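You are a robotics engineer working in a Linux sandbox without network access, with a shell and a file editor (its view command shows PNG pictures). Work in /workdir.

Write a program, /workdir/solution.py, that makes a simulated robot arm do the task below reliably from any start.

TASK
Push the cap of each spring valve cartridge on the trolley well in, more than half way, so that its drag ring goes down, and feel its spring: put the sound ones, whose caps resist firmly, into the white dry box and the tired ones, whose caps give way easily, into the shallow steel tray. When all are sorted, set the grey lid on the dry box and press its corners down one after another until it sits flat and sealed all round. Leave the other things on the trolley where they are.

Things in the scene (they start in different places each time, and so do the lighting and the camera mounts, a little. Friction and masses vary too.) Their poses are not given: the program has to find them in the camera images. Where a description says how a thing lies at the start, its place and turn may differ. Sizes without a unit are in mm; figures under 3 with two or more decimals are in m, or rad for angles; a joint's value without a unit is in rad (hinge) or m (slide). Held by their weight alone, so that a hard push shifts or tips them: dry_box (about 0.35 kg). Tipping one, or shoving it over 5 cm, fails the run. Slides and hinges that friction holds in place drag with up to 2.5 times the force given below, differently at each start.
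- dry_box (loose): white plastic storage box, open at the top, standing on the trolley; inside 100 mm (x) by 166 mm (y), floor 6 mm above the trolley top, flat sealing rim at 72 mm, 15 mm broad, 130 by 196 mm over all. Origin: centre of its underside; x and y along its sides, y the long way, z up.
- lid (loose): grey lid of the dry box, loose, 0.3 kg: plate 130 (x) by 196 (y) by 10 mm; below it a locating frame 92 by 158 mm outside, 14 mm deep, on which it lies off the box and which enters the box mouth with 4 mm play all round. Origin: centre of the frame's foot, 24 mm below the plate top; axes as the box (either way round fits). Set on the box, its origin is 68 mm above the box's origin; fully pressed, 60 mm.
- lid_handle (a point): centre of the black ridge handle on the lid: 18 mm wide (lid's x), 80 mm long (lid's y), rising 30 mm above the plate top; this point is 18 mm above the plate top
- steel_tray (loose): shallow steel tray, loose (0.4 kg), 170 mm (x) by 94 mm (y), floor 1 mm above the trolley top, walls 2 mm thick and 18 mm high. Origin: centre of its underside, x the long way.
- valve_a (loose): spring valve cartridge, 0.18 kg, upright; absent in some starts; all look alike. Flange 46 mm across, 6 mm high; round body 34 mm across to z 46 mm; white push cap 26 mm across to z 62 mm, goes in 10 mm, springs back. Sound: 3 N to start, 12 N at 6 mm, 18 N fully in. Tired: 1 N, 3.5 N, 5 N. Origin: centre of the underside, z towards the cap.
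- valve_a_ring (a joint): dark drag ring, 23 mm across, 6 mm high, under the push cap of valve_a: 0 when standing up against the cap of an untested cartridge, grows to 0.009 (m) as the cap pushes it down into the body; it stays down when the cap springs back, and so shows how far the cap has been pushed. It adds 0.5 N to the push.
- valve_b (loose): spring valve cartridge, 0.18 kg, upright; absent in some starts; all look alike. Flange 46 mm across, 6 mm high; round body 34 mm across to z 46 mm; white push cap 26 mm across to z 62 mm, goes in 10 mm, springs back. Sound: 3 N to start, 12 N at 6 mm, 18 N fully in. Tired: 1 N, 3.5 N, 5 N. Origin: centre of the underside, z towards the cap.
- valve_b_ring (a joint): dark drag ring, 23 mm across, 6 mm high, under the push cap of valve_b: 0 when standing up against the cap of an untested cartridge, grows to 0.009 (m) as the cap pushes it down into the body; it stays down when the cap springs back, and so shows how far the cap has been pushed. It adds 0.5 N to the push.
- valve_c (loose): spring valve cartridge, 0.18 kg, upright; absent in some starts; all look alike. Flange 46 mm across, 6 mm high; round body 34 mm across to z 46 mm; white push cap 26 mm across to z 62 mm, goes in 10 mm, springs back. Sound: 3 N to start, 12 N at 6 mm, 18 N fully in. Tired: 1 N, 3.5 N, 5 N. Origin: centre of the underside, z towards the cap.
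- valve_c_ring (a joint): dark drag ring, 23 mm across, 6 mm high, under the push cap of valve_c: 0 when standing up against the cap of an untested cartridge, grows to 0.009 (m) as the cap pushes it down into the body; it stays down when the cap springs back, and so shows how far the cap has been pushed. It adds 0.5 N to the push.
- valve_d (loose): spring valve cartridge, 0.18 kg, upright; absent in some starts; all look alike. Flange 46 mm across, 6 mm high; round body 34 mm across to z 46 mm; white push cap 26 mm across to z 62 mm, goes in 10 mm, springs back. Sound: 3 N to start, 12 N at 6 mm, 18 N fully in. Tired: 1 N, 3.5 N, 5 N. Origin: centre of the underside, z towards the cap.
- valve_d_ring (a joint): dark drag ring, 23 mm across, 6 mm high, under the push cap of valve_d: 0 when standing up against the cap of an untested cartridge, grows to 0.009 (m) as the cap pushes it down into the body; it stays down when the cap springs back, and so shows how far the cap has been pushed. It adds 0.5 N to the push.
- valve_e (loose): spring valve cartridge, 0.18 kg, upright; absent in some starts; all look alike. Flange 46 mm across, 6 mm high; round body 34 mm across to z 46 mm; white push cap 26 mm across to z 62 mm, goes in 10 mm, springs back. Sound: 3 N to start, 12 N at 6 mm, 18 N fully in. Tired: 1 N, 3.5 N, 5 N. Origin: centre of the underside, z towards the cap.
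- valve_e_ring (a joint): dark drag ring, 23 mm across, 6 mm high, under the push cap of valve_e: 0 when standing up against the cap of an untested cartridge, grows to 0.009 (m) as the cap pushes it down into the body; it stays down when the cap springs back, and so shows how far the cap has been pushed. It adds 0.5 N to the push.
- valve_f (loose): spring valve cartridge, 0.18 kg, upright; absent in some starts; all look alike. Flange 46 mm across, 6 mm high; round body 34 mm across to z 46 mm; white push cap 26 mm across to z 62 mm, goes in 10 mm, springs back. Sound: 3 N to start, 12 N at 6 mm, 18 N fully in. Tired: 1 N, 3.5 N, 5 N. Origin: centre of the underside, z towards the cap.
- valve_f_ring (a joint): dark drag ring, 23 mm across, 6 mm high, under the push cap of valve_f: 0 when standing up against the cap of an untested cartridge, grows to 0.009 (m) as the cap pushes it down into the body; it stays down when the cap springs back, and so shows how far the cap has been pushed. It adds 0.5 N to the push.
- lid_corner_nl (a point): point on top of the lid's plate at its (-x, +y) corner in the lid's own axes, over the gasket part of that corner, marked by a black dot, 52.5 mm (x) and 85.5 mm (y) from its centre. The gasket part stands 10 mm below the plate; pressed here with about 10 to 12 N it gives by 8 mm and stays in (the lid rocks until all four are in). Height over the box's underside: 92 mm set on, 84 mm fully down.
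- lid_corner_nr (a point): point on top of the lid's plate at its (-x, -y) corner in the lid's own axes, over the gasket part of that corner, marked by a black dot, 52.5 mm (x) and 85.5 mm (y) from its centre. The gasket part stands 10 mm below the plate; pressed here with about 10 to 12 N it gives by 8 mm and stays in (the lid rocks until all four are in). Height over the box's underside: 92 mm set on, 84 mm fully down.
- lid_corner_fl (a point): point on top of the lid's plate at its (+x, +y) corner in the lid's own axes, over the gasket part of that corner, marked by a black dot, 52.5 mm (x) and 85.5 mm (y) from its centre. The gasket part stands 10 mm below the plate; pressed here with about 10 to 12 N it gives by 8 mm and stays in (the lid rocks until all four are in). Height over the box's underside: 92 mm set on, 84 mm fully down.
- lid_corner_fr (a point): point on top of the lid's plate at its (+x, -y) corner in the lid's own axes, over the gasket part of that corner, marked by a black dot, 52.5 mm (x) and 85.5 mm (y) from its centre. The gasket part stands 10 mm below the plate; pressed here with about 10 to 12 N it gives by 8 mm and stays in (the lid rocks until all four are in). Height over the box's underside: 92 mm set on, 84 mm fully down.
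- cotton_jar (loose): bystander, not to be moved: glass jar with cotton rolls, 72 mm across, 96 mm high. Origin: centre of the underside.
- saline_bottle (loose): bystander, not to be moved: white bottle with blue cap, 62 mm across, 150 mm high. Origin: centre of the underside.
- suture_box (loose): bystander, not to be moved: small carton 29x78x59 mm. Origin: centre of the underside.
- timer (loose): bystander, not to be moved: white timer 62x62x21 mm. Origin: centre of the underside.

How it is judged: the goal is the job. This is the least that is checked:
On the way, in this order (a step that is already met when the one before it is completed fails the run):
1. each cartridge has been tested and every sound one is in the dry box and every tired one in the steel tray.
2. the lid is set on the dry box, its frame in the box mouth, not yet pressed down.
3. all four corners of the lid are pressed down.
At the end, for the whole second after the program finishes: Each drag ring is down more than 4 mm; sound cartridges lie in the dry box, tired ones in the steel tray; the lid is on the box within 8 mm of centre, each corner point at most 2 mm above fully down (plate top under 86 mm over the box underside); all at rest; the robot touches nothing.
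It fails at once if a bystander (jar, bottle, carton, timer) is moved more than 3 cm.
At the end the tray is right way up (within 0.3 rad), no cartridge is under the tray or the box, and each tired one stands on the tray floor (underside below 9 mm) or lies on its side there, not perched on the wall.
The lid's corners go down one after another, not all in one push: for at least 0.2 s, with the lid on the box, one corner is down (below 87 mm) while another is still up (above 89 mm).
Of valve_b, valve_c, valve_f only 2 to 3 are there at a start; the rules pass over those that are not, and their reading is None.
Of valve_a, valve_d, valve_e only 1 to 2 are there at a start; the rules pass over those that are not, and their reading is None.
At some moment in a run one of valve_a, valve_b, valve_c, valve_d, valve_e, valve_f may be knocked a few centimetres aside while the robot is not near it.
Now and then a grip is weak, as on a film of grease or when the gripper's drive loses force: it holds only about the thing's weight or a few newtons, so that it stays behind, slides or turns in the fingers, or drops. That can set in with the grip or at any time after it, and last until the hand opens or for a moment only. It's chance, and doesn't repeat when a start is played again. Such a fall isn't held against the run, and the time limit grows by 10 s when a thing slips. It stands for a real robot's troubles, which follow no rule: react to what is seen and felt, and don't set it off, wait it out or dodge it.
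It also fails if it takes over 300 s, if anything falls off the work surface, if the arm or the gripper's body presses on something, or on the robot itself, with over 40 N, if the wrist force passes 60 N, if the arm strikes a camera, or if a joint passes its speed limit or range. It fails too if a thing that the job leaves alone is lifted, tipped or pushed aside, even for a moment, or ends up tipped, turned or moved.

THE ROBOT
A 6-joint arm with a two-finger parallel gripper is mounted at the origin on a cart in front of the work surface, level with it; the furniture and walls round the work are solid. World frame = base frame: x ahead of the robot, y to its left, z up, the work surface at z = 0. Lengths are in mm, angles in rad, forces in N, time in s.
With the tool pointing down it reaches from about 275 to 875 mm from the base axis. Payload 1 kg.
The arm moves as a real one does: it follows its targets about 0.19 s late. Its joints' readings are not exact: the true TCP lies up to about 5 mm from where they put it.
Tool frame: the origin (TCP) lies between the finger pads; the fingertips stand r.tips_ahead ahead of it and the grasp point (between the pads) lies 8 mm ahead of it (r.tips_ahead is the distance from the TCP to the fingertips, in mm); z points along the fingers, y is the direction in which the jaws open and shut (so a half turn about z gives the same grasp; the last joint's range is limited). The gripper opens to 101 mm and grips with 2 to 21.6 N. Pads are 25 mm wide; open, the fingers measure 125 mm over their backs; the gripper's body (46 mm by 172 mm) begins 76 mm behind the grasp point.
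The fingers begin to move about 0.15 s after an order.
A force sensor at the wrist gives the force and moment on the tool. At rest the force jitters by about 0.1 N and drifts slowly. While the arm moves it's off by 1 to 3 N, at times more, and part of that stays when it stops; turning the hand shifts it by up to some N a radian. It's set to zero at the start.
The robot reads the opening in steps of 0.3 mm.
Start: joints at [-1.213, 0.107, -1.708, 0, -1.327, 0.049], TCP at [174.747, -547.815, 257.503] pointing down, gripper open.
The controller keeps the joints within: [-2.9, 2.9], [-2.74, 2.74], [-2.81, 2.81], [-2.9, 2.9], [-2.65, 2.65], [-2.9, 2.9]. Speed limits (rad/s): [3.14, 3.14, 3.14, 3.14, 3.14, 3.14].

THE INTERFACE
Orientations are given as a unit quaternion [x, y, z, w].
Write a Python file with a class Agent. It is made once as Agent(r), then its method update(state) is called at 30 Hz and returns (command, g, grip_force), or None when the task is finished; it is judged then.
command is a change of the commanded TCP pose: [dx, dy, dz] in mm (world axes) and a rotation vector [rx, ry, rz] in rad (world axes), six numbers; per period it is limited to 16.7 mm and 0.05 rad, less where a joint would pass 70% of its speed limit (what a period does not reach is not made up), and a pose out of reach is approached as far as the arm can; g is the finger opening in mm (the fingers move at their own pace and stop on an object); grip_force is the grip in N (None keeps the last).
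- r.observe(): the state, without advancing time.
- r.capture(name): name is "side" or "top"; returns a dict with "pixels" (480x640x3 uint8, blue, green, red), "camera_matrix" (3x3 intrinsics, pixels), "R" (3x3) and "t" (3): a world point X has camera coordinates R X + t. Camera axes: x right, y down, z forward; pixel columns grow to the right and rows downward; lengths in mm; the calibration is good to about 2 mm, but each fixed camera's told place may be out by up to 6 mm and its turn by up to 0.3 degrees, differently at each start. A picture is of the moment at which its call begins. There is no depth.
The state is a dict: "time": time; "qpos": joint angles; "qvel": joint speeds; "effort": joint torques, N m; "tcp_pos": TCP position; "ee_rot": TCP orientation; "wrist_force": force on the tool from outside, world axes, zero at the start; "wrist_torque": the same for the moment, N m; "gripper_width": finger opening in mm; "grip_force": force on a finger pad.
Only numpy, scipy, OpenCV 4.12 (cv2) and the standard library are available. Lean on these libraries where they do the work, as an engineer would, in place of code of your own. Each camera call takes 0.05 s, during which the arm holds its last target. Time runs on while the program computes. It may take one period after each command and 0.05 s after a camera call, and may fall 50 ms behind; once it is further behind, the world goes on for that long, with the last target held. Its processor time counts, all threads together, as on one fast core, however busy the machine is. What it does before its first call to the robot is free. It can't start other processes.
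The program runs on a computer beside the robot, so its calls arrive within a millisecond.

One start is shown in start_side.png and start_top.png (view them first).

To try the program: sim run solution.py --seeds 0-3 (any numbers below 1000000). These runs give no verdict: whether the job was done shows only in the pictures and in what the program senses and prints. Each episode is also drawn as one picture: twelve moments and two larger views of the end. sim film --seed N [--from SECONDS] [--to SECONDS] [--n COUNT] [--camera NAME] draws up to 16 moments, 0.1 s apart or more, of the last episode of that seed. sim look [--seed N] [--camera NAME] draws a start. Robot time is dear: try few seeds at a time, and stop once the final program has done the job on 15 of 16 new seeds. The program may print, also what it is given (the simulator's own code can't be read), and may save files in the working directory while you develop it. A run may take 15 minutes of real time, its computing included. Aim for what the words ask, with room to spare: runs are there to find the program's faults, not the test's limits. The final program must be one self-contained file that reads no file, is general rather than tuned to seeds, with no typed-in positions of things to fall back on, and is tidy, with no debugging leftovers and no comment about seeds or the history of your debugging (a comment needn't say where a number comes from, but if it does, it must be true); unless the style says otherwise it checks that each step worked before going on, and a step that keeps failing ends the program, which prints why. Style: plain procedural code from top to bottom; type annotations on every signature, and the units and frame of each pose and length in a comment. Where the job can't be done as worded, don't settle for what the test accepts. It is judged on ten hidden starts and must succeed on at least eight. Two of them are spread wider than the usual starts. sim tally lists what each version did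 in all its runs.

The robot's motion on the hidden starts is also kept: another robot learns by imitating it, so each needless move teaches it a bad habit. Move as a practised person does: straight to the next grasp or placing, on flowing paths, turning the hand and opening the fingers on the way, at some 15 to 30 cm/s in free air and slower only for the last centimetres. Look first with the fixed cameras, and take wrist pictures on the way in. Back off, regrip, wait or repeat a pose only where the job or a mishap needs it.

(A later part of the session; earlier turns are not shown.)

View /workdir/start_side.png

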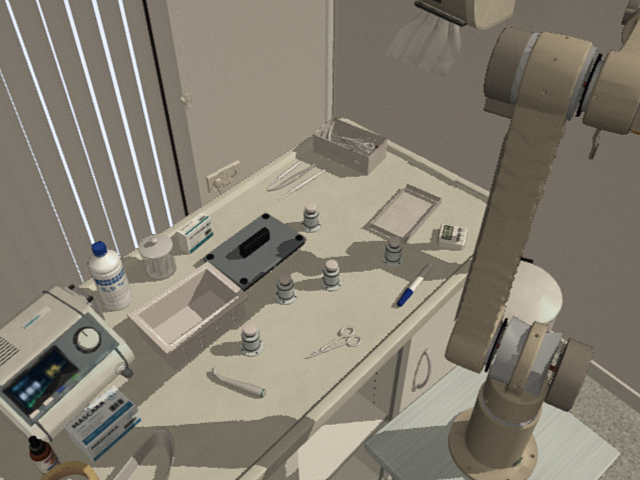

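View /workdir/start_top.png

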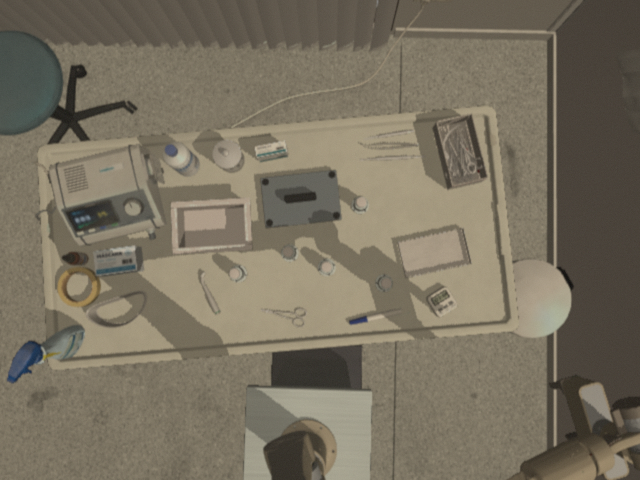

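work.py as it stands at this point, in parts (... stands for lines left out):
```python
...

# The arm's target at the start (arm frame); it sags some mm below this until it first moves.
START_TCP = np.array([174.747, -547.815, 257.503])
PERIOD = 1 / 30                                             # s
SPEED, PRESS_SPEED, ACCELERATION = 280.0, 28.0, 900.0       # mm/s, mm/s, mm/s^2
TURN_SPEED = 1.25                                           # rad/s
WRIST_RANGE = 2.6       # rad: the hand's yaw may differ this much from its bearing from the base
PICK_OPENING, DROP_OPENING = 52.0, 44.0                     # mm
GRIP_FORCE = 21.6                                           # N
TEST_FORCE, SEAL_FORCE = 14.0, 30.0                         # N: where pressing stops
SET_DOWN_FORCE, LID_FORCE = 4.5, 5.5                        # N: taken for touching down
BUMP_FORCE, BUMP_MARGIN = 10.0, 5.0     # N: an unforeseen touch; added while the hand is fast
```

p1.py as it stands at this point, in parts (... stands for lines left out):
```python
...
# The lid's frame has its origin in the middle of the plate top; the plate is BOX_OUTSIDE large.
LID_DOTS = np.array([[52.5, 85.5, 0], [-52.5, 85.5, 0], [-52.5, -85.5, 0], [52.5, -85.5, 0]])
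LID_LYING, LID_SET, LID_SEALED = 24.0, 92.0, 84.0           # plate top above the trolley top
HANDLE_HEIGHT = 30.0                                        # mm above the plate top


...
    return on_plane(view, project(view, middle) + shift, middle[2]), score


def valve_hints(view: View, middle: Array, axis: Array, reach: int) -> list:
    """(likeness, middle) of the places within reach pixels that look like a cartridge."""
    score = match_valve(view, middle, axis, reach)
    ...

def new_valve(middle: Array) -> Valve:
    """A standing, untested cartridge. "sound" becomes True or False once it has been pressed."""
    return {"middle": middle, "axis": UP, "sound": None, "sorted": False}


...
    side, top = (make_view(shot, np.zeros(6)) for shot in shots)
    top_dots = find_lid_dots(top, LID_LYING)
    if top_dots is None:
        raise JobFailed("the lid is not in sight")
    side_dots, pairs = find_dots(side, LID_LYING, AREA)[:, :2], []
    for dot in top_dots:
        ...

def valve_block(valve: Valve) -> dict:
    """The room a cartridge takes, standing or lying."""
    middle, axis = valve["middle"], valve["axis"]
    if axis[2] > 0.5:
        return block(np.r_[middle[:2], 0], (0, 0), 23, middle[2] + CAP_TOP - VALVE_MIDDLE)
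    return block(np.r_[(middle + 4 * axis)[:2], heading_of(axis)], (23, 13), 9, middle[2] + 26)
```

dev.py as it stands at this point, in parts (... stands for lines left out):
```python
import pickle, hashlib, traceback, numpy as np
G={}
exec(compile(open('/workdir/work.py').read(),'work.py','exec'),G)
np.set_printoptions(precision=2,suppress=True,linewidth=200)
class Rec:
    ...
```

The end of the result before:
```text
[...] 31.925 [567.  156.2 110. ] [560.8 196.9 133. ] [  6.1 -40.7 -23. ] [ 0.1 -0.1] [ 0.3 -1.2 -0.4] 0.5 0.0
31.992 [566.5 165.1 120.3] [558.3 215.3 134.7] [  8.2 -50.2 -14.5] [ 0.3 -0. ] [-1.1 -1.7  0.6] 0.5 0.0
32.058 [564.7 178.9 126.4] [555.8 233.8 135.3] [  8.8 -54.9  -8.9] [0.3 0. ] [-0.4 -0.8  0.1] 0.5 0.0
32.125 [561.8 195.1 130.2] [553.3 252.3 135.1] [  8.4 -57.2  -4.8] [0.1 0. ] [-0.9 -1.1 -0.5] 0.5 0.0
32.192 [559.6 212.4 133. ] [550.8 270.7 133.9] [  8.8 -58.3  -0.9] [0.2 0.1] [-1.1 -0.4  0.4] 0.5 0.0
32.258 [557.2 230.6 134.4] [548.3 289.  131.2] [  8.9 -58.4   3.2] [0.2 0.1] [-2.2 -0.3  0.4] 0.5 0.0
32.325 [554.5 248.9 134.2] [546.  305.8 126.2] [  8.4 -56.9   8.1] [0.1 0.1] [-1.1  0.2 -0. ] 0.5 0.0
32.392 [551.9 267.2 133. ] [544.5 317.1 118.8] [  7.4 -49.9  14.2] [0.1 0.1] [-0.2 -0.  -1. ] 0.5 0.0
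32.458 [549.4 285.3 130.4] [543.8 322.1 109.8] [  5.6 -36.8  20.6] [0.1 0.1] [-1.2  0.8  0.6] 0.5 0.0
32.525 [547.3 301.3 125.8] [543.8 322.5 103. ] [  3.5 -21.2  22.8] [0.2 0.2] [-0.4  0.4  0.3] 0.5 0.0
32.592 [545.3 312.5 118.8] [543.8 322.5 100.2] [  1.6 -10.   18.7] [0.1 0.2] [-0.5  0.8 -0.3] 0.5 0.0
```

```bash
cd /workdir; python3 - <<'E'
s=open('work.py').read()
def rep(a,b):
    global s
    assert s.count(a)==1,(a,s.count(a)); s=s.replace(a,b)
def span(a,b,new):
    global s
    i=s.index(a); j=s.index(b,i) if b else len(s); s=s[:i]+new+s[j:]

rep('''    braking = np.minimum''','''    limit[-1] = creep_speed
    braking = np.minimum''')
rep('''"poses": np.c_[points, yaws], "done": 0.0,''','''"poses": np.c_[points, yaws], "done": 0.0, "lean": np.zeros(4),''')
rep('''        job["velocity"] = (pose[:3] - job["target"]) / PERIOD
        yield from send(job, pose)''','''        job["velocity"] = speed * course["headings"][np.searchsorted(course["s"][:-1], course["done"])]
        yield from send(job, pose + course["lean"])''')
rep('''                     "speed": np.sqrt(''','''                     "headings": heading, "speed": np.sqrt(''')
rep('''    heading = np.gradient(points, s, axis=0)
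''','''    heading = np.gradient(points, s, axis=0)
    heading /= np.linalg.norm(heading, axis=1, keepdims=True) + 1e-9
''')
span('def upward_force','def width','')
span('def feel_down','def close_fingers','''def feel_down(job: Job, free_above: float, limit: float, until: Callable[[list], bool]) -> Steps:
    """Follow the course down until the hand is pushed back with limit N or until(felt) is true.

    Returns felt, the (arm frame height, upward force) pairs met on the way. The force's offset
    is taken while the hand is still above the height free_above.
    """
    course, free, felt = job["course"], [job["state"]["wrist_force"]], []
    spot = course["poses"][-1, :2]
    trim = np.zeros(2)

    def stopped() -> bool:
        at = tips(job, job["state"])
        force = job["state"]["wrist_force"] - np.median(free[-7:], axis=0)
        if to_scene(job, at)[2] > free_above:
            free.append(job["state"]["wrist_force"])
            force[2] -= BUMP_MARGIN
        elif limit > BUMP_FORCE and force[2] > 2:
            # Under load the soft arm slides outwards, so the target leans in towards the base.
            sunk = max(0.0, at[2] - job["target"][2] - PRESS_SPEED * LAG)
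            trim[:] += 0.15 * force[:2] - 0.08 * (at[:2] - spot)
            lean = trim - sunk * SLIDE_REACH * spot / (spot @ spot)
            course["lean"][:2] += np.clip(lean - course["lean"][:2], -2, 2)
        felt.append((at[2], force[2]))
        return force[2] > limit or until(felt)

    if not (yield from drive(job, stopped)):
        yield from hold(job, stopped, 0.3)
    print('      felt %.2f'%job['state']['time'],' '.join('%.1f:%.1f'%f for f in felt[-31::2] if f[1]>-3),'| slide',(tips(job, job["state"])[:2]-spot).round(1),'lean',course['lean'][:2].round(1),trim.round(1),'F',(job["state"]["wrist_force"] - np.median(free[-7:], axis=0)).round(1))#DBG
    if felt[-1][1] > 3:     # take the load off
        back = np.r_[spot if limit > BUMP_FORCE else job["target"][:2], felt[-1][0]]
        count = int(np.linalg.norm(back - job["target"]) / 8) + 1
        for point in np.linspace(job["target"], back, count + 1)[1:]:
            yield from send(job, np.r_[point, job["yaw"]])
        job["velocity"] = np.zeros(3)
    return np.array(felt)


def reach_down(job: Job, free_above: float) -> Steps:
    """Follow the course down to its end, where the fingers should meet nothing."""
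    course = job["course"]
    felt = yield from feel_down(job, free_above, BUMP_FORCE,
                                lambda felt: course["done"] >= course["s"][-1])
    if felt[-1, 1] > BUMP_FORCE:
        raise Mishap("the open fingers ran into something")


''')
span('def open_fingers','# ---------------------------------------------------------------- the cartridges','''def open_fingers(job: Job, opening: float) -> Steps:
    """Open the fingers and wait until they have begun to let go."""
    job["opening"], start = opening, width(job)
    yield from hold(job, lambda: width(job) > min(start + 1, opening - 2), 0.6)


''')
span('# ---------------------------------------------------------------- the cartridges',None,open('/dev/stdin').read() if 0 else '@@TAIL')
rep("TURN_SPEED = 1.25 ","""LAG = 0.19                                                  # s
SLIDE_REACH = 400.0     # mm: pressed 1 mm down at reach r, the fingertips slide this / r outwards
TURN_SPEED = 1.25 """)
rep("14.0, 30.0   ","14.0, 36.0   ")
open('head.py','w').write(s.replace('@@TAIL',''))
E
cat > tail.py <<'E'
# ---------------------------------------------------------------- keeping track of the cartridges

def standing(valve: Valve) -> bool:
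    """Whether a cartridge is upright."""
    return valve["axis"][2] > 0.97


def inside(job: Job, name: str, point: Array, margin: float = 0.0) -> bool:
    """Whether a point is over the floor of the "box" or the "tray", margin mm from the walls."""
    half = BOX_INSIDE if name == "box" else TRAY_INSIDE
    return gap(block(job[name], half, 0, 0), point) < -margin


def is_sorted(job: Job, valve: Valve) -> bool:
    """Whether a cartridge has been tested and rests on the floor of the right container."""
    if valve["sound"] is None or valve["lost"]:
        return False
    if valve["sound"]:
        return inside(job, "box", valve["middle"], 10)
    return (inside(job, "tray", valve["middle"], 16)
            and valve["middle"][2] < TRAY_FLOOR + rest_height(valve["axis"]) + 3)


def rest_height(axis: Array) -> float:
    """How high a cartridge's middle is over a floor that it stands or lies on."""
    return VALVE_MIDDLE if axis[2] > 0.97 else LYING_MIDDLE


def unclaimed(job: Job, middle: Array, valve: Valve) -> bool:
    """Whether no other cartridge is known to be at this place."""
    return all(np.linalg.norm((other["middle"] - middle)[:2]) > 28
               for other in job["valves"] if other is not valve and not other["lost"])


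def track_valves(job: Job, side: View, held: Optional[Valve]) -> list:
    """Follow the standing cartridges outside the box in a side picture; return those seen."""
    hide_behind_box(side, job["box"])
    told = tips(job, side["state"])
    shift = project(side, to_scene(job, told)) - project(side, told)
    for outline in hand_outlines(side, side["state"]):
        cv2.fillConvexPoly(side["seen"], np.rint(outline + shift).astype(int), 0)
    seen = []
    for valve in job["valves"]:
        if valve is held or not standing(valve) or inside(job, "box", valve["middle"]):
            continue
        for reach in (3, 45):   # pixels: where it was, then as far as a knock may take it
            for score, middle in distinct(valve_hints(side, valve["middle"], UP, reach), 6):
                if score > 0.55 and unclaimed(job, middle, valve):
                    if reach>3: print('   KNOCKED %.1f'%side['state']['time'],valve['middle'],middle,score,valve['sound'])#DBG
                    valve["middle"], valve["lost"] = fit_valve(side, middle, UP, 1)[0], False
                    seen.append(valve)
                    break
            else:
                continue
            break
        else: print('      unseen %.1f'%side['state']['time'],valve['middle'],valve['sound'],fit_valve(side,valve['middle'],UP,2)[1])#DBG
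    return seen


def valve_axis(heading: float, slope: float) -> Array:
    """The unit vector with this heading that rises at this slope."""
    return np.array([np.cos(heading) * np.cos(slope), np.sin(heading) * np.cos(slope), np.sin(slope)])


def locate_valve(job: Job, views: list, middle: Array, axis: Array) -> tuple[float, Array, Array]:
    """Check a guess of a cartridge in both pictures: (likeness, better middle, axis)."""
    side, top = views
    from_top, top_score = fit_valve(top, middle, axis, 4)
    top_ray = (from_top - top["eye"]) / (from_top - top["eye"])[2]
    if inside(job, "box", from_top + top_ray * (BOX_FLOOR + 24 - from_top[2]), 10):
        # The side camera cannot see down into the box.
        return top_score, from_top + top_ray * (BOX_FLOOR + rest_height(axis) - from_top[2]), axis
    from_side, side_score = fit_valve(side, from_top, axis, 10)
    parting = top_ray - (from_side - side["eye"]) / (from_side - side["eye"])[2]
    rise = (from_side - from_top) @ parting / (parting @ parting)
    miss = np.linalg.norm(from_side - from_top - rise * parting)
    above_rest = from_top[2] + rise - rest_height(axis)
    if above_rest < 4:
        rise -= above_rest
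    score = (top_score + side_score) / 2 - 0.03 * max(0, miss - 3) - 0.03 * max(0, -above_rest - 4)
    return score, from_top + rise * top_ray, axis


def search_valve(job: Job, views: list, valve: Valve) -> bool:
    """Find a lost cartridge, standing, lying or leaning; first near where it was lost."""
    axes = [UP] + [valve_axis(heading, -LYING_SLOPE) for heading in np.arange(20) * np.pi / 10]
    near_first = sorted(tiles(VALVE_MIDDLE), key=lambda tile: np.linalg.norm(tile - valve["middle"]))
    best = (0.0, valve["middle"], UP)
    for group in (near_first[:4], near_first[4:9], near_first[9:]):
        hints = [(score, middle, axis) for tile in group for axis in axes
                 for score, middle in valve_hints(views[1], tile, axis, 42)
                 if unclaimed(job, middle, valve)]
        finds = [locate_valve(job, views, *hint[1:]) for hint in sorted(hints, key=lambda h: -h[0])[:12]]
        finds += [locate_valve(job, views, hint[1], UP)
                  for hint in distinct([hint for hint in hints if hint[2] is UP], 4)]
        for find in distinct(finds, 3):
            for step in (0.3, 0.3, 0.15, 0.07) if find[2] is not UP else ():
                heading, slope = heading_of(find[2]), np.arcsin(find[2][2])
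                tries = [valve_axis(heading + step * a, slope + step * b)
                         for a, b in ((1, 0), (-1, 0), (0, 1), (0, -1))]
                find = max([find] + [locate_valve(job, views, find[1], axis) for axis in tries],
                           key=lambda one: one[0])
            print('      cand',*find)#DBG
            if find[0] > best[0] and unclaimed(job, find[1], valve):
                best = find
        if best[0] > 0.62:
            break
    if best[0] > 0.5:
        valve.update(middle=best[1], axis=best[2], lost=False)
    return not valve["lost"]


# ---------------------------------------------------------------- testing and sorting

def grip_height(valve: Valve) -> float:
    """The height of the fingertips when they hold a cartridge's body."""
    return valve["middle"][2] - (2.0 if standing(valve) else 12.0)


def pick_yaw(job: Job, valve: Valve) -> float:
    """The yaw at which the fingers have room round a cartridge, with little turning."""
    if standing(valve):
        turns = np.radians(np.arange(-120, 121, 5))
    else:
        turns = half_wrap(heading_of(valve["axis"]) - job["yaw"]) + np.pi * np.arange(-1, 2)
    yaws = job["yaw"] + turns
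    poses = np.c_[np.tile(valve["middle"][:2], (len(yaws), 1)), yaws]
    to_box = abs(half_wrap(yaws - job["box"][2] - np.pi / 2))   # most go into the box
    cost = hand_cost(job, poses, grip_height(valve), PICK_OPENING, valve) + 1.6 * to_box
    return yaws[cost.argmin()]


def head_for_valve(job: Job, valve: Valve) -> float:
    """Plan the way to just above a cartridge; return the yaw there."""
    over = np.r_[valve["middle"][:2], valve_block(valve)["height"] + 14]
    yaw = pick_yaw(job, valve)
    clear = travel_height(job, over, yaw, finger_shape(DROP_OPENING), None)
    set_course(job, over, yaw, max(clear, over[2] + 10))
    return yaw


def go_to_valve(job: Job, valve: Valve, opening: float) -> Steps:
    """Come in over a cartridge, looking at it and at the hand on the way. Returns the yaw."""
    yaw = head_for_valve(job, valve)
    yield from drive(job, target_above(job, job["release_above"]))
    job["opening"] = opening
    yield from drive(job, target_within(job, 15))
    for _ in range(2):
        expected, side = valve["middle"], look(job, "side")
        learn_from_hand(job, side)
        seen = any(valve is other for other in track_valves(job, side, None))
        if np.linalg.norm(valve["middle"] - expected) > 8:
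            yaw = head_for_valve(job, valve)
            yield from drive(job, target_within(job, 3))
        if seen or job["just_surveyed"] or not standing(valve):
            return yaw
        yield from drive(job, never)
        yield from settle(job, 4)
    valve["lost"] = True
    raise Mishap("a cartridge is not where it was")


def test_valve(job: Job, valve: Valve, yaw: float) -> Steps:
    """Push the cap in with the closed fingertips and tell from its force whether it is sound."""
    cap = valve["middle"] + (CAP_TOP - VALVE_MIDDLE) * UP
    doubt = 3.0 if job["touched"] else 7.0  # mm: how far off the arm's height may be
    set_course(job, cap - 40 * UP, yaw, cap[2] + 10, 40 + doubt, PRESS_SPEED)
    felt = yield from feel_down(job, cap[2] + doubt - 1, TEST_FORCE,
                                lambda felt: hand_at(job)[2] < cap[2] - CAP_STROKE - doubt - 1)
    end, force = felt[-1]
    # Over the last mm a sound spring pushes back with some 10 N. A tired one gives some 4 N
    # and then meets its stop.
    last = felt[(felt[:, 0] > end + 1.2) & (felt[:, 0] < end + 3.5), 1]
    earlier = felt[(felt[:, 0] > end + 3.5) & (felt[:, 0] < end + 6), 1]
    if force < TEST_FORCE or min(len(last), len(earlier)) == 0 or earlier.mean() < 1.2:
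        valve["lost"] = True
        raise Mishap("no spring was felt under the fingertips")
    valve["sound"] = bool(last.mean() > 8)
    depth = (force - 4) / 1.5 if valve["sound"] else CAP_STROKE
    print('   TEST',valve['sound'],'%.1f %.1f %.1f'%(last.mean(),earlier.mean(),depth))#DBG
    learn_height(job, cap, end + depth)
    job["touched"], job["opening"] = True, PICK_OPENING
    rise_to(job, cap[2] + 2)
    yield from drive(job, never)


def grasp_valve(job: Job, valve: Valve, yaw: float) -> Steps:
    """Lower the open fingers round a cartridge's body and close them."""
    top = valve_block(valve)["height"]
    valve["lost"] = True    # until it has been put down
    yield from hold(job, lambda: width(job) > 22, 1.0)
    set_course(job, np.r_[valve["middle"][:2], grip_height(valve)], yaw, top + 6, 3, 40)
    yield from reach_down(job, top + 4)
    yield from close_fingers(job)
    if not 30 < width(job) < 49:
        raise Mishap("the fingers missed a cartridge")


def valve_shape(valve: Valve, yaw: float) -> Array:
    """Points round a cartridge, seen from above, in the x and y of a hand with this yaw."""
    if standing(valve):
        return circle(23, 0)[::2, :2]
    profile = ((-28, 8), (-28, 23), (-20, 23), (0, 18), (20, 17), (37, 13), (37, 0))
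    outline = np.array([(along, side * radius, 0) for along, radius in profile for side in (1, -1)])
    return (outline @ turn(heading_of(valve["axis"]) - yaw).T)[:, :2]


def choose_place(job: Job, valve: Valve) -> tuple[Array, float]:
    """Where the fingertips put the held cartridge down, and their yaw there."""
    if valve["sound"]:
        pose, floor, wanted = job["box"], BOX_FLOOR, 7.0
        spots = [(x, side * y, 0) for x in (-20, -9, 0, 9, 20) for y in (0, 15, 30, 45, 53)
                 for side in (1, -1)]   # box frame
        turns = half_wrap(pose[2] + np.pi / 2 - job["yaw"]) + np.pi / 2 * np.arange(-2, 3)
    else:
        pose, floor, wanted = job["tray"], TRAY_FLOOR, 17.0
        spots = [(x, 0, 0) for x in (-42, -30, 0, 30, 42)]  # tray frame
        turns = np.radians(np.arange(-105, 106, 15))
    spots = np.repeat(np.array(spots, float), len(turns), axis=0)
    poses = np.c_[placed(spots, pose)[:, :2], job["yaw"] + np.resize(turns, len(spots))]
    z = floor + rest_height(valve["axis"]) - (valve["middle"][2] - grip_height(valve))
    prints = footprints(valve_shape(valve, job["yaw"]), poses)
    along, across = abs(spots[:, :2]).T[::-1 if valve["sound"] else 1]
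    cost = (2 * crowding(obstacles(job, valve), prints, 0, wanted)
            + hand_cost(job, poses, z, DROP_OPENING, valve)
            - 0.03 * along + 0.02 * across  # the ends first, which leaves room for the next
            + 0.003 * np.linalg.norm(poses[:, :2] - valve["middle"][:2], axis=1))
    best = poses[cost.argmin()]
    print('      place',spots[cost.argmin()],'%.2f cost %.1f'%(best[2]-job['yaw'],cost.min()))#DBG
    return np.r_[best[:2], z], best[2]


def carry_valve(job: Job, valve: Valve) -> Steps:
    """Carry the held cartridge to its container, set it down by feel and let go."""
    goal, yaw = choose_place(job, valve)
    middle_above_tips, turned = valve["middle"][2] - grip_height(valve), yaw - job["yaw"]
    hang = rest_height(valve["axis"]) - middle_above_tips   # of its underside below the tips
    shape = np.vstack([valve_shape(valve, job["yaw"]), finger_shape(34)])
    # When the opening shrinks it has slid down: it hangs lower, by its cap, or has fallen.
    for slid, least in ((0.0, 30.0), (32.0, 20.0)):
        clear = travel_height(job, goal, yaw, shape, valve) + hang + slid
        set_course(job, goal - 6 * UP, yaw, clear, 10 + slid, 30 + slid / 2)
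        yield from drive(job, lambda: width(job) < least or target_within(job, 3)())
        if width(job) >= least:
            felt = yield from feel_down(job, goal[2] + 4 + slid, SET_DOWN_FORCE,
                                        lambda felt: width(job) < least)
        if width(job) >= least:
            break
        print('   SLIP %.2f'%job['state']['time'],hand_at(job),width(job),job['state']['grip_force'])#DBG
        left_behind = np.linalg.norm(hand_at(job) - valve["middle"]) < 45
        if slid or left_behind:
            valve["middle"] = np.r_[hand_at(job)[:2], valve["middle"][2]]
            raise Mishap("a cartridge slipped in the fingers")
    early = felt[-1, 0] - to_arm(job, goal)[2]
    valve.update(middle=goal + middle_above_tips * UP, axis=turn(turned) @ valve["axis"])
    job["release_above"], job["opening"] = valve_block(valve)["height"] + 3, DROP_OPENING
    yield from send(job, np.r_[job["target"], job["yaw"]])
    side = look(job, "side")    # while the fingers get going
    learn_from_hand(job, side)
    track_valves(job, side, valve)
    yield from open_fingers(job, DROP_OPENING)
    print('      early %.1f'%early)#DBG
    if felt[-1, 1] < SET_DOWN_FORCE or early > 6:
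        raise Mishap("a cartridge did not touch down where it should")
    valve["lost"], job["just_surveyed"] = False, False


def sort_valves(job: Job) -> Steps:
    """Test and sort the cartridges, always the nearest one next."""
    while waiting := [valve for valve in job["valves"] if not is_sorted(job, valve)]:
        valve = min(waiting, key=lambda one: np.linalg.norm(one["middle"] - job["target"]))
        untested = valve["sound"] is None
        if untested and not standing(valve):
            raise JobFailed("an untested cartridge has fallen over, so its cap cannot be pushed")
        yaw = yield from go_to_valve(job, valve, 0.0 if untested else PICK_OPENING)
        if untested:
            yield from test_valve(job, valve, yaw)
        yield from grasp_valve(job, valve, yaw)
        yield from carry_valve(job, valve)


# ---------------------------------------------------------------- the lid

def lid_askew(job: Job, rotation: Array) -> float:
    """The turn that would line a lid with this rotation up with the box."""
    return half_wrap(job["box"][2] - heading_of(rotation[:, 0]))


def lid_seated(job: Job) -> bool:
    """Whether the lid, as last seen, lies level on the box with its frame in the mouth."""
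    origin, rotation = job["lid"]
    off = (origin[:2] - job["box"][:2]) @ turn(job["box"][2])[:2, :2]
    frame_off = abs(off) + abs(lid_askew(job, rotation)) * np.array([79, 46])
    heights = (origin + LID_DOTS @ rotation.T)[:, 2]
    return frame_off.max() < 6 and heights.min() > LID_SEALED - 8 and heights.max() < LID_SET + 6


def see_lid(job: Job, slack: float) -> bool:
    """Look for the lid near its known pose with both cameras; tell whether it was seen."""
    lid, dots = fit_lid([look(job, "side"), look(job, "top")], job["lid"], slack)
    print('   LID',dots,((lid[0][:2] - job["box"][:2]) @ turn(job["box"][2])[:2, :2]).round(1),'%.3f'%lid_askew(job,lid[1]),(lid[0] + LID_DOTS @ lid[1].T)[:, 2].round(1))#DBG
    if dots >= 3:
        job["lid"] = lid
    return dots >= 3


def grasp_lid(job: Job) -> Steps:
    """Take the lid by its handle, at a yaw from which the wrist can turn it to suit the box."""
    origin, rotation = job["lid"]
    grip = origin + HANDLE_MIDDLE * rotation[:, 2] + (LID_GRIP - HANDLE_MIDDLE) * UP
    across = half_wrap(heading_of(rotation[:, 1]) - job["yaw"])
    yaws = job["yaw"] + across + np.pi * np.arange(-1, 2)
    wrist = np.maximum(abs(yaws - heading_of(grip)),
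                       abs(yaws + lid_askew(job, rotation) - heading_of(job["box"])))
    yaw = yaws[np.argmin(abs(yaws - job["yaw"]) + 1000 * (wrist > WRIST_RANGE))]
    clear = travel_height(job, grip, yaw, finger_shape(DROP_OPENING), None)
    set_course(job, grip, yaw, clear + 5)
    yield from drive(job, target_above(job, job["release_above"]))
    job["opening"] = DROP_OPENING
    yield from drive(job, target_within(job, 15))
    side = look(job, "side")
    learn_from_hand(job, side)
    track_valves(job, side, None)
    if not all(is_sorted(job, valve) for valve in job["valves"]):
        raise Mishap("a cartridge has been knocked out of its place")
    job["lid_lost"] = True  # until it has been put down
    set_course(job, grip, yaw, origin[2] + HANDLE_HEIGHT + 8, 3, 40)
    yield from reach_down(job, origin[2] + HANDLE_HEIGHT + 4)
    yield from close_fingers(job)
    if not 14 < width(job) < 26:
        raise Mishap("the fingers missed the lid's handle")


def place_lid(job: Job) -> Steps:
    """Carry the held lid over the box, line it up by sight, set it down lightly and let go."""
    turned = lid_askew(job, job["lid"][1])
    lined_up = turn(heading_of(job["lid"][1][:, 0]) + turned)
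    goal, yaw = np.r_[job["box"][:2], LID_SET + LID_GRIP], job["yaw"] + turned
    shape = rectangle(BOX_OUTSIDE[::-1], 0)[::3, :2]
    clear = travel_height(job, goal, yaw, shape, job["lid"]) + LID_LYING + LID_GRIP
    set_course(job, goal + 20 * UP, yaw, clear + 4)

    def dropped() -> bool:
        return width(job) < 12

    if not (yield from drive(job, dropped)):
        yield from settle(job, 2)
    if dropped():
        print('   SLIP lid %.2f'%job['state']['time'],hand_at(job),width(job),job['state']['grip_force'])#DBG
        raise Mishap("the lid slipped out of the fingers")
    views = [look(job, "side"), look(job, "top")]
    hand = to_scene(job, tips(job, views[0]["state"]))
    (origin, rotation), dots = fit_lid(views, (hand - LID_GRIP * UP, lined_up), 6)
    print('   HELD',dots,(origin-hand).round(1),(rotation[:2,2]*100).round(1),'%.3f'%lid_askew(job,rotation))#DBG
    if dots >= 4:
        goal += (hand - origin - HANDLE_MIDDLE * rotation[:, 2]) * [1, 1, 0]
        yaw += lid_askew(job, rotation)
    set_course(job, goal - 8 * UP, yaw, clear, 18, 30)
    yield from feel_down(job, goal[2] + 8, LID_FORCE, lambda felt: dropped())
    job["lid"] = np.r_[job["box"][:2], LID_SET], lined_up
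    job["release_above"] = LID_SET + HANDLE_HEIGHT + 3
    yield from open_fingers(job, DROP_OPENING)
    job["lid_lost"] = not see_lid(job, 5)
    if job["lid_lost"] or not lid_seated(job):
        raise Mishap("the lid's frame is not in the box mouth")


def press_corner(job: Job, dot: Array) -> Steps:
    """Press the lid down at one dot with the closed fingertips until it meets its stop."""
    sealed = to_arm(job, np.r_[dot[:2], LID_SEALED])[2]

    def at_stop(felt: list) -> bool:
        low = [force for z, force in felt if z < felt[-1][0] + 0.4]
        return felt[-1][0] < sealed + 2 and felt[-1][1] > max(low[0] + 4, 14)

    goal = np.r_[dot[:2], LID_SEALED - 55]
    past_handle = gap(block(lid_block(job["lid"])["pose"], (9, 40), 0, 0), np.linspace(hand_at(job), goal))
    clear = LID_SET + (HANDLE_HEIGHT + 8 if past_handle.min() < 25 else 12)
    set_course(job, goal, job["yaw"], clear, LID_SET + 4 - goal[2], PRESS_SPEED)
    yield from drive(job, target_above(job, job["release_above"]))
    job["opening"], job["release_above"] = 0.0, 0.0
    yield from drive(job, target_within(job, 3))
    felt = yield from feel_down(job, LID_SET + 3, SEAL_FORCE,
                                lambda felt: at_stop(felt) or felt[-1][0] < sealed - 5)
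    print('   CORNER %.1f %.1f'%(felt[-1,0]-sealed,felt[-1,1]))#DBG
    return abs(felt[-1, 0] - sealed) < 2


def seal_lid(job: Job) -> Steps:
    """Press the corners down one after another, step back and check that the lid lies flat."""
    dots = placed(LID_DOTS, lid_block(job["lid"])["pose"])
    down = []
    for dot in dots:
        down.append((yield from press_corner(job, dot)))
    for dot in dots[np.logical_not(down)]:
        down.append((yield from press_corner(job, dot)))
    rise_to(job, LID_SEALED + 50)
    yield from drive(job, never)
    yield from settle(job, 5)
    job["lid_lost"] = not see_lid(job, 6)
    heights = (job["lid"][0] + LID_DOTS @ job["lid"][1].T)[:, 2]
    if job["lid_lost"] or sum(down) < 4 or not lid_seated(job) or heights.max() > LID_SEALED + 4:
        job["lid_lost"] = True
        raise Mishap("the lid is not down all round")


# ---------------------------------------------------------------- after a mishap

def search_lid(job: Job, views: list) -> bool:
    """Find the lid anywhere, lying flat or tilted."""
    pixels = [find_lid_dots(views[1], z) for z in (LID_LYING, LID_SET)]
    fits = [fit_lid(views, lid_from_dots(on_plane(views[1], four, z)), 12)
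            for four in pixels if four is not None for z in (LID_LYING, 58, LID_SET)]
    fits = [fit_lid(views, lid, 4) for lid, _ in fits]
    lid, dots = max(fits, key=lambda fit: fit[1], default=(None, 0))
    print('      search lid',dots,lid and (lid[0],lid[1][:,2]))#DBG
    if dots >= 5:
        job["lid"], job["lid_lost"] = lid, False
    return dots >= 5


def survey(job: Job) -> Steps:
    """Swing the arm out of both cameras' way and find everything again."""
    clear = travel_height(job, OUT_OF_SIGHT, job["yaw"], finger_shape(PICK_OPENING), None)
    yaw = np.clip(job["yaw"], *heading_of(OUT_OF_SIGHT) + np.array([-1, 1]) * WRIST_RANGE)
    set_course(job, OUT_OF_SIGHT, yaw, max(clear, OUT_OF_SIGHT[2] - 25))
    yield from drive(job, never)
    yield from settle(job, 10)
    side, top = views = [look(job, "side"), look(job, "top")]
    if not search_lid(job, views):
        raise Mishap("the lid is not in sight")
    lid = lid_block(job["lid"])
    for name, outline in (("box", BOX_OUTLINE), ("tray", TRAY_OUTLINE)):
        pose, score = fit_outline(views, outline, job[name], 5)
        if gap(lid, job[name]) > 45 and score > outline_score(views, outline, job[name]) + 0.08:
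            print('      moved',name,pose-job[name])#DBG
            job[name] = pose
    hide_behind_box(side, job["box"])
    for valve in job["valves"]:
        if is_sorted(job, valve) and gap(lid, valve["middle"]) < 25:
            continue    # under the lid
        score, middle, _ = locate_valve(job, views, valve["middle"], valve["axis"])
        print('      recheck',valve['middle'],middle,score)#DBG
        valve["lost"] = score < 0.55 or not unclaimed(job, middle, valve)
        if not valve["lost"]:
            valve["middle"] = middle
    lost = [valve for valve in job["valves"] if valve["lost"]]
    for valve in lost:
        if not search_valve(job, views, valve):
            raise Mishap("a cartridge is not in sight")
        if len(lost) > 1 and standing(valve):
            valve["sound"] = None   # they all look alike, so it has to be felt again
    job["just_surveyed"] = True


def recover(job: Job) -> Steps:
    """Let go, rise, and find what was lost: from here if a glance shows it, else by a survey."""
    job["release_above"] = 0.0
    if width(job) > 12 and job["opening"] == 0:
        yield from open_fingers(job, PICK_OPENING)
    job["opening"] = PICK_OPENING if job["opening"] == 0 else job["opening"]
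    at = hand_at(job)
    below = [thing["height"] for thing in obstacles(job, None) if gap(thing, at) < 30]
    rise_to(job, max(at[2], max(below, default=CAP_TOP) + 25))
    yield from drive(job, never)
    yield from settle(job, 3)
    if job["lid_lost"]:
        job["lid_lost"] = not see_lid(job, 5)
    else:
        track_valves(job, look(job, "side"), None)
    if job["lid_lost"] or any(valve["lost"] for valve in job["valves"]):
        yield from survey(job)


# ---------------------------------------------------------------- the job

def run_job(job: Job) -> Steps:
    """The whole job, from the first look to the sealed box."""
    robot = job["robot"]
    job.update(read_scene([robot.capture("side"), robot.capture("top")]))
    sides = np.vstack([placed(corners(BOX_OUTSIDE, 0), pose)
                       for pose in (job["box"], lid_block(job["lid"])["pose"])]
                      + [placed(corners(TRAY_INSIDE, 0), job["tray"])])[:, 1]
    job.update(
        target=START_TCP - robot.tips_ahead * UP,   # commanded fingertip place, arm frame
        yaw=heading_of(Rotation.from_quat(job["state"]["ee_rot"]).apply([1, 0, 0])),    # commanded
        velocity=np.zeros(3),       # of the target, mm/s
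        opening=0.0,                # commanded, mm
        release_above=0.0,          # height up to which the fingers stay as they are after a release
        span=(sides.min() - 25, sides.max()),       # y range of the box, the lid and the tray
        rows=np.zeros((0, 9)), values=np.zeros(0), arm_error=np.zeros(9),   # see learn
        touched=False, lid_lost=False, just_surveyed=False)
    mishaps = []
    while True:
        try:
            if mishaps:
                yield from recover(job)
            yield from sort_valves(job)
            if not lid_seated(job):
                yield from grasp_lid(job)
                yield from place_lid(job)
            yield from seal_lid(job)
            print("Done: the cartridges are sorted and the lid is sealed.")
            return
        except Mishap as mishap:
            mishaps.append(str(mishap))
            print(f"At {job['state']['time']:.1f} s {mishap}.")
            if mishaps.count(str(mishap)) >= TRIES:
                raise JobFailed(f"{TRIES} times {mishap}") from mishap


class Agent:
    """Hands the job's commands to the robot, one each period."""

    def __init__(self, r: Any) -> None:
        cv2.setNumThreads(1)
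        self.job: Job = {"robot": r}
        self.steps = run_job(self.job)

    def update(self, state: dict) -> Optional[tuple]:
        self.job["state"] = state
        try:
            return next(self.steps, None)
        except JobFailed as reason:
            print(f"Stopped: {reason}.")
            return None
E
python3 - <<'E'
s=open('/workdir/head.py').read()+open('/workdir/tail.py').read()
def rep(a,b):
    global s
    assert s.count(a)==1,(a,s.count(a)); s=s.replace(a,b)
rep('"sound": None, "sorted": False','"sound": None, "lost": False')
rep("HANDLE_HEIGHT = 30.0                                        # mm above the plate top","HANDLE_HEIGHT, HANDLE_MIDDLE, LID_GRIP = 30.0, 18.0, 6.0    # mm above the plate top; grip: tips")
rep("PERIOD = 1 / 30 ","""OUT_OF_SIGHT = np.array([200.0, -350.0, 190.0])     # from here the arm hides none of the trolley
TRIES = 5                                           # for a step that goes wrong in the same way
PERIOD = 1 / 30 """)
rep('''    middle, axis = valve["middle"], valve["axis"]
    if axis[2] > 0.5:''','''    middle, axis = valve["middle"], valve["axis"]
    if standing(valve):''')
rep('''def valve_hints(view: View, middle: Array, axis: Array, reach: int) -> list:''','''def valve_hints(view: View, middle: Array, axis: Array, reach: int) -> list:''')
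open('/workdir/work.py','w').write(s)
E
rm head.py tail.py p1.py p2.py; sim run dev.py --seeds 0,2 2>&1 | grep -v '^ *v '
```

```text
seed 0: ran (46.72 s, 0.93 s of it while the program computed)
  peaks (forces smoothed over 0.04 s; joint_speed as a share of its limit): {'wrist_N': 21.58, 'joint_speed': 0.3}
  printed:
    box 0.6633223945179261 tray 0.6649608569379628
          hand [-0.   1.7] 0.73 [ 393. -181.  124.]
          learn 2.93 [ 1.2 -1.2] surprise [ 1.2 -1.2]
          felt 4.12 67.6:0.3 65.4:0.4 63.9:2.2 62.6:3.3 60.4:4.1 58.8:4.8 57.2:5.0 55.4:6.2 55.4:10.5 55.3:16.4 | slide [ 0.1 -0.5] lean [-8.1  2.5] [-3.6  1. ] F [-3.8  1.2 16.4]
       TEST False 5.0 4.3 9.0
          learn 4.18 [2.3] surprise [1.7]
          felt 4.88 62.8:0.0 64.3:-0.3 64.4:-0.2 63.6:0.5 60.7:1.5 54.7:19.3 | slide [ 7. -2.] lean [0. 0.] [0. 0.] F [-1.8  0.8 19.3]
    At 5.0 s the open fingers ran into something.
          hand [0.4 1.5] 0.7 [ 421. -137.   87.]
          learn 5.58 [ 3.5 -2.3] surprise [0.3 0.7]
          felt 6.25 62.6:-1.4 50.0:-1.1 40.2:-1.5 | slide [-0.8 -0.3] lean [0. 0.] [0. 0.] F [-0.9 -0.2 -1.7]
          closed 6.65 33.528000000000006 21.601295471191406
          place [42.  0.  0.] 0.00 cost -0.3
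          felt 9.05 30.2:1.0 29.9:2.6 29.8:5.7 | slide [0.2 0.4] lean [0. 0.] [0. 0.] F [-2.8 -0.5  5.7]
          hand [1.4 2.2] 0.55 [657.  64.  30.]
          learn 9.15 [ 7.8 -1.4] surprise [3.8 0.1]
          early 2.9
          hand [0.6 1. ] 0.7 [580.  -3. 115.]
          learn 10.30 [ 1.  -0.2] surprise [-0.9  0.5]
          felt 11.48 66.2:0.7 64.4:3.3 64.2:5.2 62.5:6.6 61.6:8.3 60.9:9.1 59.8:11.0 59.2:12.3 58.3:13.1 57.7:14.2 | slide [1.6 0.4] lean [-12.4   2.6] [-5.3  2.1] F [-0.5  0.5 14.2]
       TEST True 10.9 7.5 6.8
          learn 11.58 [2.4] surprise [0.1]
          felt 12.38 63.9:0.0 66.0:-2.0 64.7:-2.5 61.7:-2.9 58.5:-1.5 51.6:-2.1 | slide [-1.8  0.2] lean [0. 0.] [0. 0.] F [-1.2  0.5 -3.7]
          closed 12.78 33.528000000000006 21.591574251651764
          place [  0. -53.   0.] -0.02 cost -1.1
          felt 14.78 123.5:-3.0 35.3:0.8 33.2:0.8 33.0:3.4 | slide [ 1.8 -0.3] lean [0. 0.] [0. 0.] F [-1.4  0.6  5.4]
          hand [0.5 1.3] 0.57 [ 620. -165.   33.]
          learn 14.85 [ 4.1 -2. ] surprise [-1.7  0.7]
          early 0.6
          hand [0.8 1.4] 0.7 [493. -11. 117.]
          learn 16.33 [ 1.3 -0.4] surprise [-0.2  0.2]
          felt 17.48 65.7:0.2 63.7:2.0 62.4:3.6 60.4:3.7 58.9:3.8 57.4:4.7 55.6:5.0 55.4:10.5 55.3:14.8 | slide [ 1.3 -0.5] lean [-7.6 -1.4] [-2.8 -1. ] F [-2.4 -0.7 14.8]
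       TEST False 4.6 3.7 9.0
          learn 17.55 [2.3] surprise [-0.2]
          felt 18.25 62.3:0.0 64.1:0.0 64.5:-0.1 63.7:0.3 60.6:1.1 54.7:16.0 | slide [6.1 0. ] lean [0. 0.] [0. 0.] F [-3.1 -0.5 16. ]
    At 18.4 s the open fingers ran into something.
          hand [0.6 1. ] 0.7 [452.  33.  87.]
          learn 18.95 [ 2.8 -0.6] surprise [-1.9  0.8]
          felt 19.62 62.9:-0.2 50.3:-0.4 40.4:-1.4 | slide [-0.8 -0.2] lean [0. 0.] [0. 0.] F [ 0.1  0.2 -1.3]
          closed 20.02 33.528000000000006 21.60157799720764
          place [-42.   0.   0.] 0.00 cost -0.5
          felt 21.75 30.3:5.8 | slide [-5.3  0.4] lean [0. 0.] [0. 0.] F [-2.5  0.6  5.8]
          hand [0.7 1.1] 0.56 [708.  -3.  31.]
          learn 21.82 [ 3.2 -0.7] surprise [-1.6  0.8]
          early 2.6
          hand [1.1 1. ] 0.66 [454. 132. 119.]
          learn 23.63 [1. 0.] surprise [-0.3  0.3]
          unseen 23.6 [657.08  62.87  27.  ] False 0.15898840129375458
          unseen 23.6 [705.11  -2.63  27.  ] False 0.20888032019138336
          felt 24.75 64.9:0.7 64.2:5.1 62.9:7.5 61.4:8.6 60.8:10.3 59.6:11.8 58.9:13.1 58.1:14.0 | slide [1.4 0. ] lean [-11.2  -4.6] [-5.  -2.1] F [-1.4 -0.6 14. ]
       TEST True 10.4 7.3 6.7
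          learn 24.85 [2.8] surprise [0.3]
          felt 25.65 63.5:0.0 64.6:-2.0 65.0:-1.8 63.2:-1.9 59.5:-1.1 51.9:-2.1 42.1:-2.6 | slide [-1.4 -0.5] lean [0. 0.] [0. 0.] F [-0.   1.7 -3.1]
          closed 26.05 33.528000000000006 21.600455939769745
          place [ 0. 53.  0.] -0.87 cost 1.1
          felt 29.15 35.8:0.7 35.3:1.6 34.2:1.5 33.9:5.4 | slide [ 1.4 -0.2] lean [0. 0.] [0. 0.] F [-0.6  1.   5.4]
          hand [1.1 2.4] 0.56 [ 603. -270.   34.]
          learn 29.22 [ 7.9 -3.8] surprise [ 3.8 -1.5]
          early 1.7
          hand [0.6 0.6] 0.66 [522. 126. 119.]
          learn 31.43 [ 0.8 -0. ] surprise [-0.9  0.2]
          unseen 31.4 [657.07  62.84  27.  ] False 0.19063760340213776
          unseen 31.4 [707.07  -4.45  27.  ] False 0.024207327514886856
          felt 31.98 59.0:-1.7 48.6:-1.9 | slide [-0.1 -1. ] lean [0. 0.] [0. 0.] F [-0.2 -0.9 -1.6]
          closed 32.45 18.034 21.538177728652954
       HELD 7 [ 2.5 -0.9 -8.7] [-0.1 -0.1] 0.004
          felt 35.68 106.8:-1.0 105.5:-0.5 104.0:-0.5 102.1:9.9 | slide [ 0.5 -0.1] lean [0. 0.] [0. 0.] F [-0.7  1.6  9.9]
       LID 7 [ 0.  -0.7] 0.006 [91.3 91.5 91.9 91.6]
          felt 38.38 96.3:0.8 95.3:1.1 95.2:6.3 95.2:8.5 94.7:10.3 93.8:10.7 93.1:11.1 92.4:11.6 91.6:11.9 90.6:11.8 89.6:12.0 88.4:15.8 88.5:14.3 88.4:16.5 88.3:18.6 88.3:21.0 | slide [ 2.3 -0.3] lean [-16.    4.8] [-3.8  2.3] F [-0.1  0.2 21. ]
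       CORNER 1.5 21.0
          felt 40.32 97.1:0.3 94.8:5.1 94.8:6.4 94.5:8.4 93.3:8.9 91.7:8.5 90.3:8.6 89.0:8.7 87.7:8.6 87.5:11.5 87.5:14.1 | slide [1.9 0.3] lean [-9.8  3.9] [-2.4  2.3] F [-0.3  0.6 14.1]
       CORNER 0.8 14.1
          felt 42.55 97.5:0.7 95.6:3.8 95.5:5.9 95.4:8.7 94.8:9.4 93.3:9.8 92.3:10.0 91.4:10.5 90.3:10.8 89.2:11.2 88.1:11.6 87.9:13.9 87.8:16.6 | slide [ 0.5 -0.4] lean [-11.9   7.1] [-3.8  2.8] F [-1.   0.5 16.6]
       CORNER 1.1 16.6
          felt 44.65 96.7:-0.6 96.0:0.7 96.1:1.4 95.9:2.9 95.8:5.6 95.5:7.0 94.0:7.3 92.3:7.0 91.3:6.8 90.4:7.1 89.4:7.4 88.3:7.4 87.4:9.1 87.4:10.8 87.4:12.8 87.4:14.8 | slide [-0.2 -1.2] lean [-13.9   5.6] [-5.8  1.7] F [-1.3 -0.3 14.8]
       CORNER 0.5 14.8
       LID 6 [ 0.1 -0.5] -0.002 [83.9 83.8 83.8 83.9]
    Done: the cartridges are sorted and the lid is sealed.
    LOG 9eded
seed 2: ran (43.74 s, 0.96 s of it while the program computed)
  peaks (forces smoothed over 0.04 s; joint_speed as a share of its limit): {'wrist_N': 21.94, 'joint_speed': 0.31}
  printed:
    box 0.6280531117984522 tray 0.7104323744015313
          hand [-1.8  0.4] 0.74 [ 435. -173.  124.]
          learn 3.06 [-0.5 -1.3] surprise [-0.5 -1.3]
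          felt 4.21 66.3:0.5 64.4:3.0 64.2:5.3 62.4:7.4 61.3:8.7 60.7:9.8 59.6:11.0 58.8:12.7 57.9:14.0 | slide [ 0.4 -0.7] lean [-10.8   2.8] [-5.   1.2] F [-1.8  0.2 14. ]
       TEST True 10.2 7.3 6.7
          learn 4.31 [2.6] surprise [2.4]
          felt 5.11 64.0:0.0 65.8:-2.0 62.0:-2.8 58.9:-2.2 | slide [-1.8  0. ] lean [0. 0.] [0. 0.] F [ 0.2 -0.7 -4.7]
          closed 5.51 33.528000000000006 21.593977510929108
          place [ 0. 53.  0.] -0.08 cost -1.0
          felt 7.44 107.5:-2.9 34.9:0.4 33.0:2.7 33.0:5.0 | slide [1.6 0.3] lean [0. 0.] [0. 0.] F [-1.4  0.1  5. ]
          hand [-1.9 -0.8] 0.64 [570. -29.  33.]
          learn 7.51 [-4.3 -1.8] surprise [-3.4  1. ]
          early 0.8
          hand [-2.1  0.1] 0.72 [578. -99. 106.]
          learn 8.53 [-1.  -1.5] surprise [ 0.5 -0.7]
          felt 9.68 64.8:3.4 64.8:4.2 63.6:6.4 62.2:8.5 61.7:9.7 60.7:10.9 59.9:11.8 59.4:13.0 58.6:14.2 | slide [0.7 0.9] lean [-11.2   4.2] [-5.   2.6] F [-1.   1.7 14.2]
       TEST True 10.5 7.0 6.8
          learn 9.78 [3.4] surprise [1.1]
          felt 10.57 64.3:0.0 65.8:-1.7 65.6:-2.4 63.0:-2.4 59.2:-2.0 52.3:-2.3 | slide [-1.3  0.1] lean [0. 0.] [0. 0.] F [ 2.  0. -4.]
          closed 10.97 33.528000000000006 21.59650683403015
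          place [  0. -53.   0.] 0.00 cost -0.9
          felt 13.24 35.1:1.1 33.2:1.6 33.2:5.1 | slide [1.6 0. ] lean [0. 0.] [0. 0.] F [-1.6 -0.1  5.1]
          hand [-2.6 -1.8] 0.61 [580.  77.  33.]
          learn 13.31 [-7.4 -1.3] surprise [-3.5  0.7]
          early 0.7
          hand [-2.5 -0.2] 0.73 [492.  66. 112.]
          learn 14.39 [-0.9 -0.9] surprise [ 0.5 -0.4]
          felt 15.54 65.8:0.5 63.7:2.0 62.4:3.4 60.3:3.2 58.8:4.2 57.3:5.3 55.5:6.0 55.4:9.8 55.3:16.2 | slide [1.6 0.3] lean [-7.2 -0.8] [-2. -0.] F [-2.1 -0.3 16.2]
       TEST False 5.1 3.8 9.0
          learn 15.61 [2.3] surprise [0.]
          felt 16.34 62.0:0.0 63.9:0.1 64.5:-0.2 63.8:0.4 60.6:2.1 56.5:7.7 | slide [13.4  0.3] lean [0. 0.] [0. 0.] F [ 4.3 -2.6 12. ]
    At 16.5 s the open fingers ran into something.
          hand [-1.8  0.1] 0.63 [432.  58.  87.]
          learn 17.04 [-1.9 -2.8] surprise [ 3.2 -0.8]
          felt 17.71 62.8:-0.0 50.3:0.2 40.5:-1.2 | slide [-0.7  0.4] lean [0. 0.] [0. 0.] F [-0.  -0.9 -1.5]
          closed 18.11 33.528000000000006 21.598514914512634
          place [42.  0.  0.] 0.00 cost -0.3
          felt 20.71 31.7:0.2 30.5:1.2 29.9:5.4 | slide [ 0.9 -0.5] lean [0. 0.] [0. 0.] F [-0.9  0.8  5.4]
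          hand [-2.   0.4] 0.59 [ 523. -267.   30.]
          learn 20.77 [-1.7 -4.4] surprise [ 1.4 -1.6]
          early 1.9
          hand [-1.2 -0.2] 0.57 [451.  73. 115.]
          learn 22.79 [-0.7 -0.5] surprise [0.7 0.4]
          felt 23.84 66.0:0.9 64.3:4.6 63.9:6.8 62.0:8.5 61.2:9.6 60.3:11.0 59.3:12.6 58.5:14.1 | slide [ 0.8 -0.6] lean [-9.9 -3.4] [-4.5 -1.7] F [-1.6 -1.4 14.1]
       TEST True 10.1 6.1 6.7
          learn 23.91 [3.2] surprise [1.2]
          felt 24.71 64.3:0.0 65.4:-2.3 62.9:-1.8 59.6:-0.8 51.8:-2.7 | slide [-1.6 -0.8] lean [0. 0.] [0. 0.] F [ 0.8 -1.2 -4.1]
          closed 25.11 33.528000000000006 21.597348153591156
          place [0. 0. 0.] 0.00 cost 0.5
          felt 27.11 35.9:0.5 34.3:0.8 | slide [1.3 0.4] lean [0. 0.] [0. 0.] F [0.6 1.  4.6]
          hand [-0.7  2.8] 0.6 [572.  25.  33.]
          learn 27.18 [ 5.5 -5.9] surprise [ 9.9 -3.8]
          early 0.9
          hand [-1.4 -0.9] 0.75 [528. 201. 115.]
          learn 28.89 [-1.7 -0.4] surprise [-0.6  0.8]
          felt 29.44 58.4:-1.6 47.6:-2.0 | slide [-0.6 -0.8] lean [0. 0.] [0. 0.] F [ 0.1  0.4 -1.2]
          closed 29.91 18.034 21.588242053985596
       HELD 5 [ 0.8  0.8 -8. ] [0.1 0.5] 0.001
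          felt 32.88 108.5:-0.8 106.5:-0.5 105.3:-0.7 103.5:-0.2 101.8:3.0 101.8:4.8 | slide [0.9 0. ] lean [0. 0.] [0. 0.] F [-3.5 -0.2  6.9]
       LID 5 [-0.5 -0.2] 0.005 [92.  91.5 91.6 92.1]
          felt 35.54 95.9:0.3 95.1:3.6 95.1:6.7 95.0:8.8 94.2:10.6 93.3:10.6 92.7:10.9 91.9:11.2 91.1:11.5 90.1:11.9 89.0:12.3 88.5:13.7 88.4:16.1 88.3:18.2 88.3:20.5 | slide [2.5 0.5] lean [-16.1  -1.9] [-3.9  0. ] F [-0.3  0.4 20.5]
       CORNER 1.8 20.5
          felt 37.48 96.6:0.2 94.8:1.3 94.7:6.2 94.0:8.7 92.4:8.6 91.0:8.4 89.8:8.2 88.5:8.7 87.5:10.1 87.4:12.6 87.4:15.5 | slide [1.8 0.7] lean [-11.7  -1.6] [-3.7  0.2] F [-0.9  0.2 15.5]
       CORNER 0.8 15.5
          felt 39.67 96.3:1.0 95.4:3.4 95.1:8.8 94.5:10.2 93.0:10.9 91.6:10.3 90.5:10.9 89.3:11.3 88.1:11.6 87.6:13.8 87.5:16.8 87.4:19.7 | slide [ 0.1 -0.2] lean [-15.4   1.8] [-5.6  0.7] F [-2.3  0.1 19.7]
       CORNER 0.6 19.7
          felt 41.67 96.5:-0.1 95.7:0.3 95.5:3.2 95.5:6.5 94.9:7.0 93.4:7.3 91.8:7.6 90.6:7.3 89.6:7.3 88.5:7.6 87.4:7.7 87.1:10.6 87.1:12.7 87.1:15.0 | slide [-0.8 -0.5] lean [-15.3   2. ] [-6.8  1.1] F [-1.9  0.3 15. ]
       CORNER 0.3 15.0
       LID 6 [-0.1 -0.2] -0.000 [84.7 84.2 83.9 84.4]
    Done: the cartridges are sorted and the lid is sealed.
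    LOG 24ef1
seed 0 drawn, picture: /workdir/pics/film_18_0.png
seed 2 drawn, picture: /workdir/pics/film_18_2.png
2 run
```

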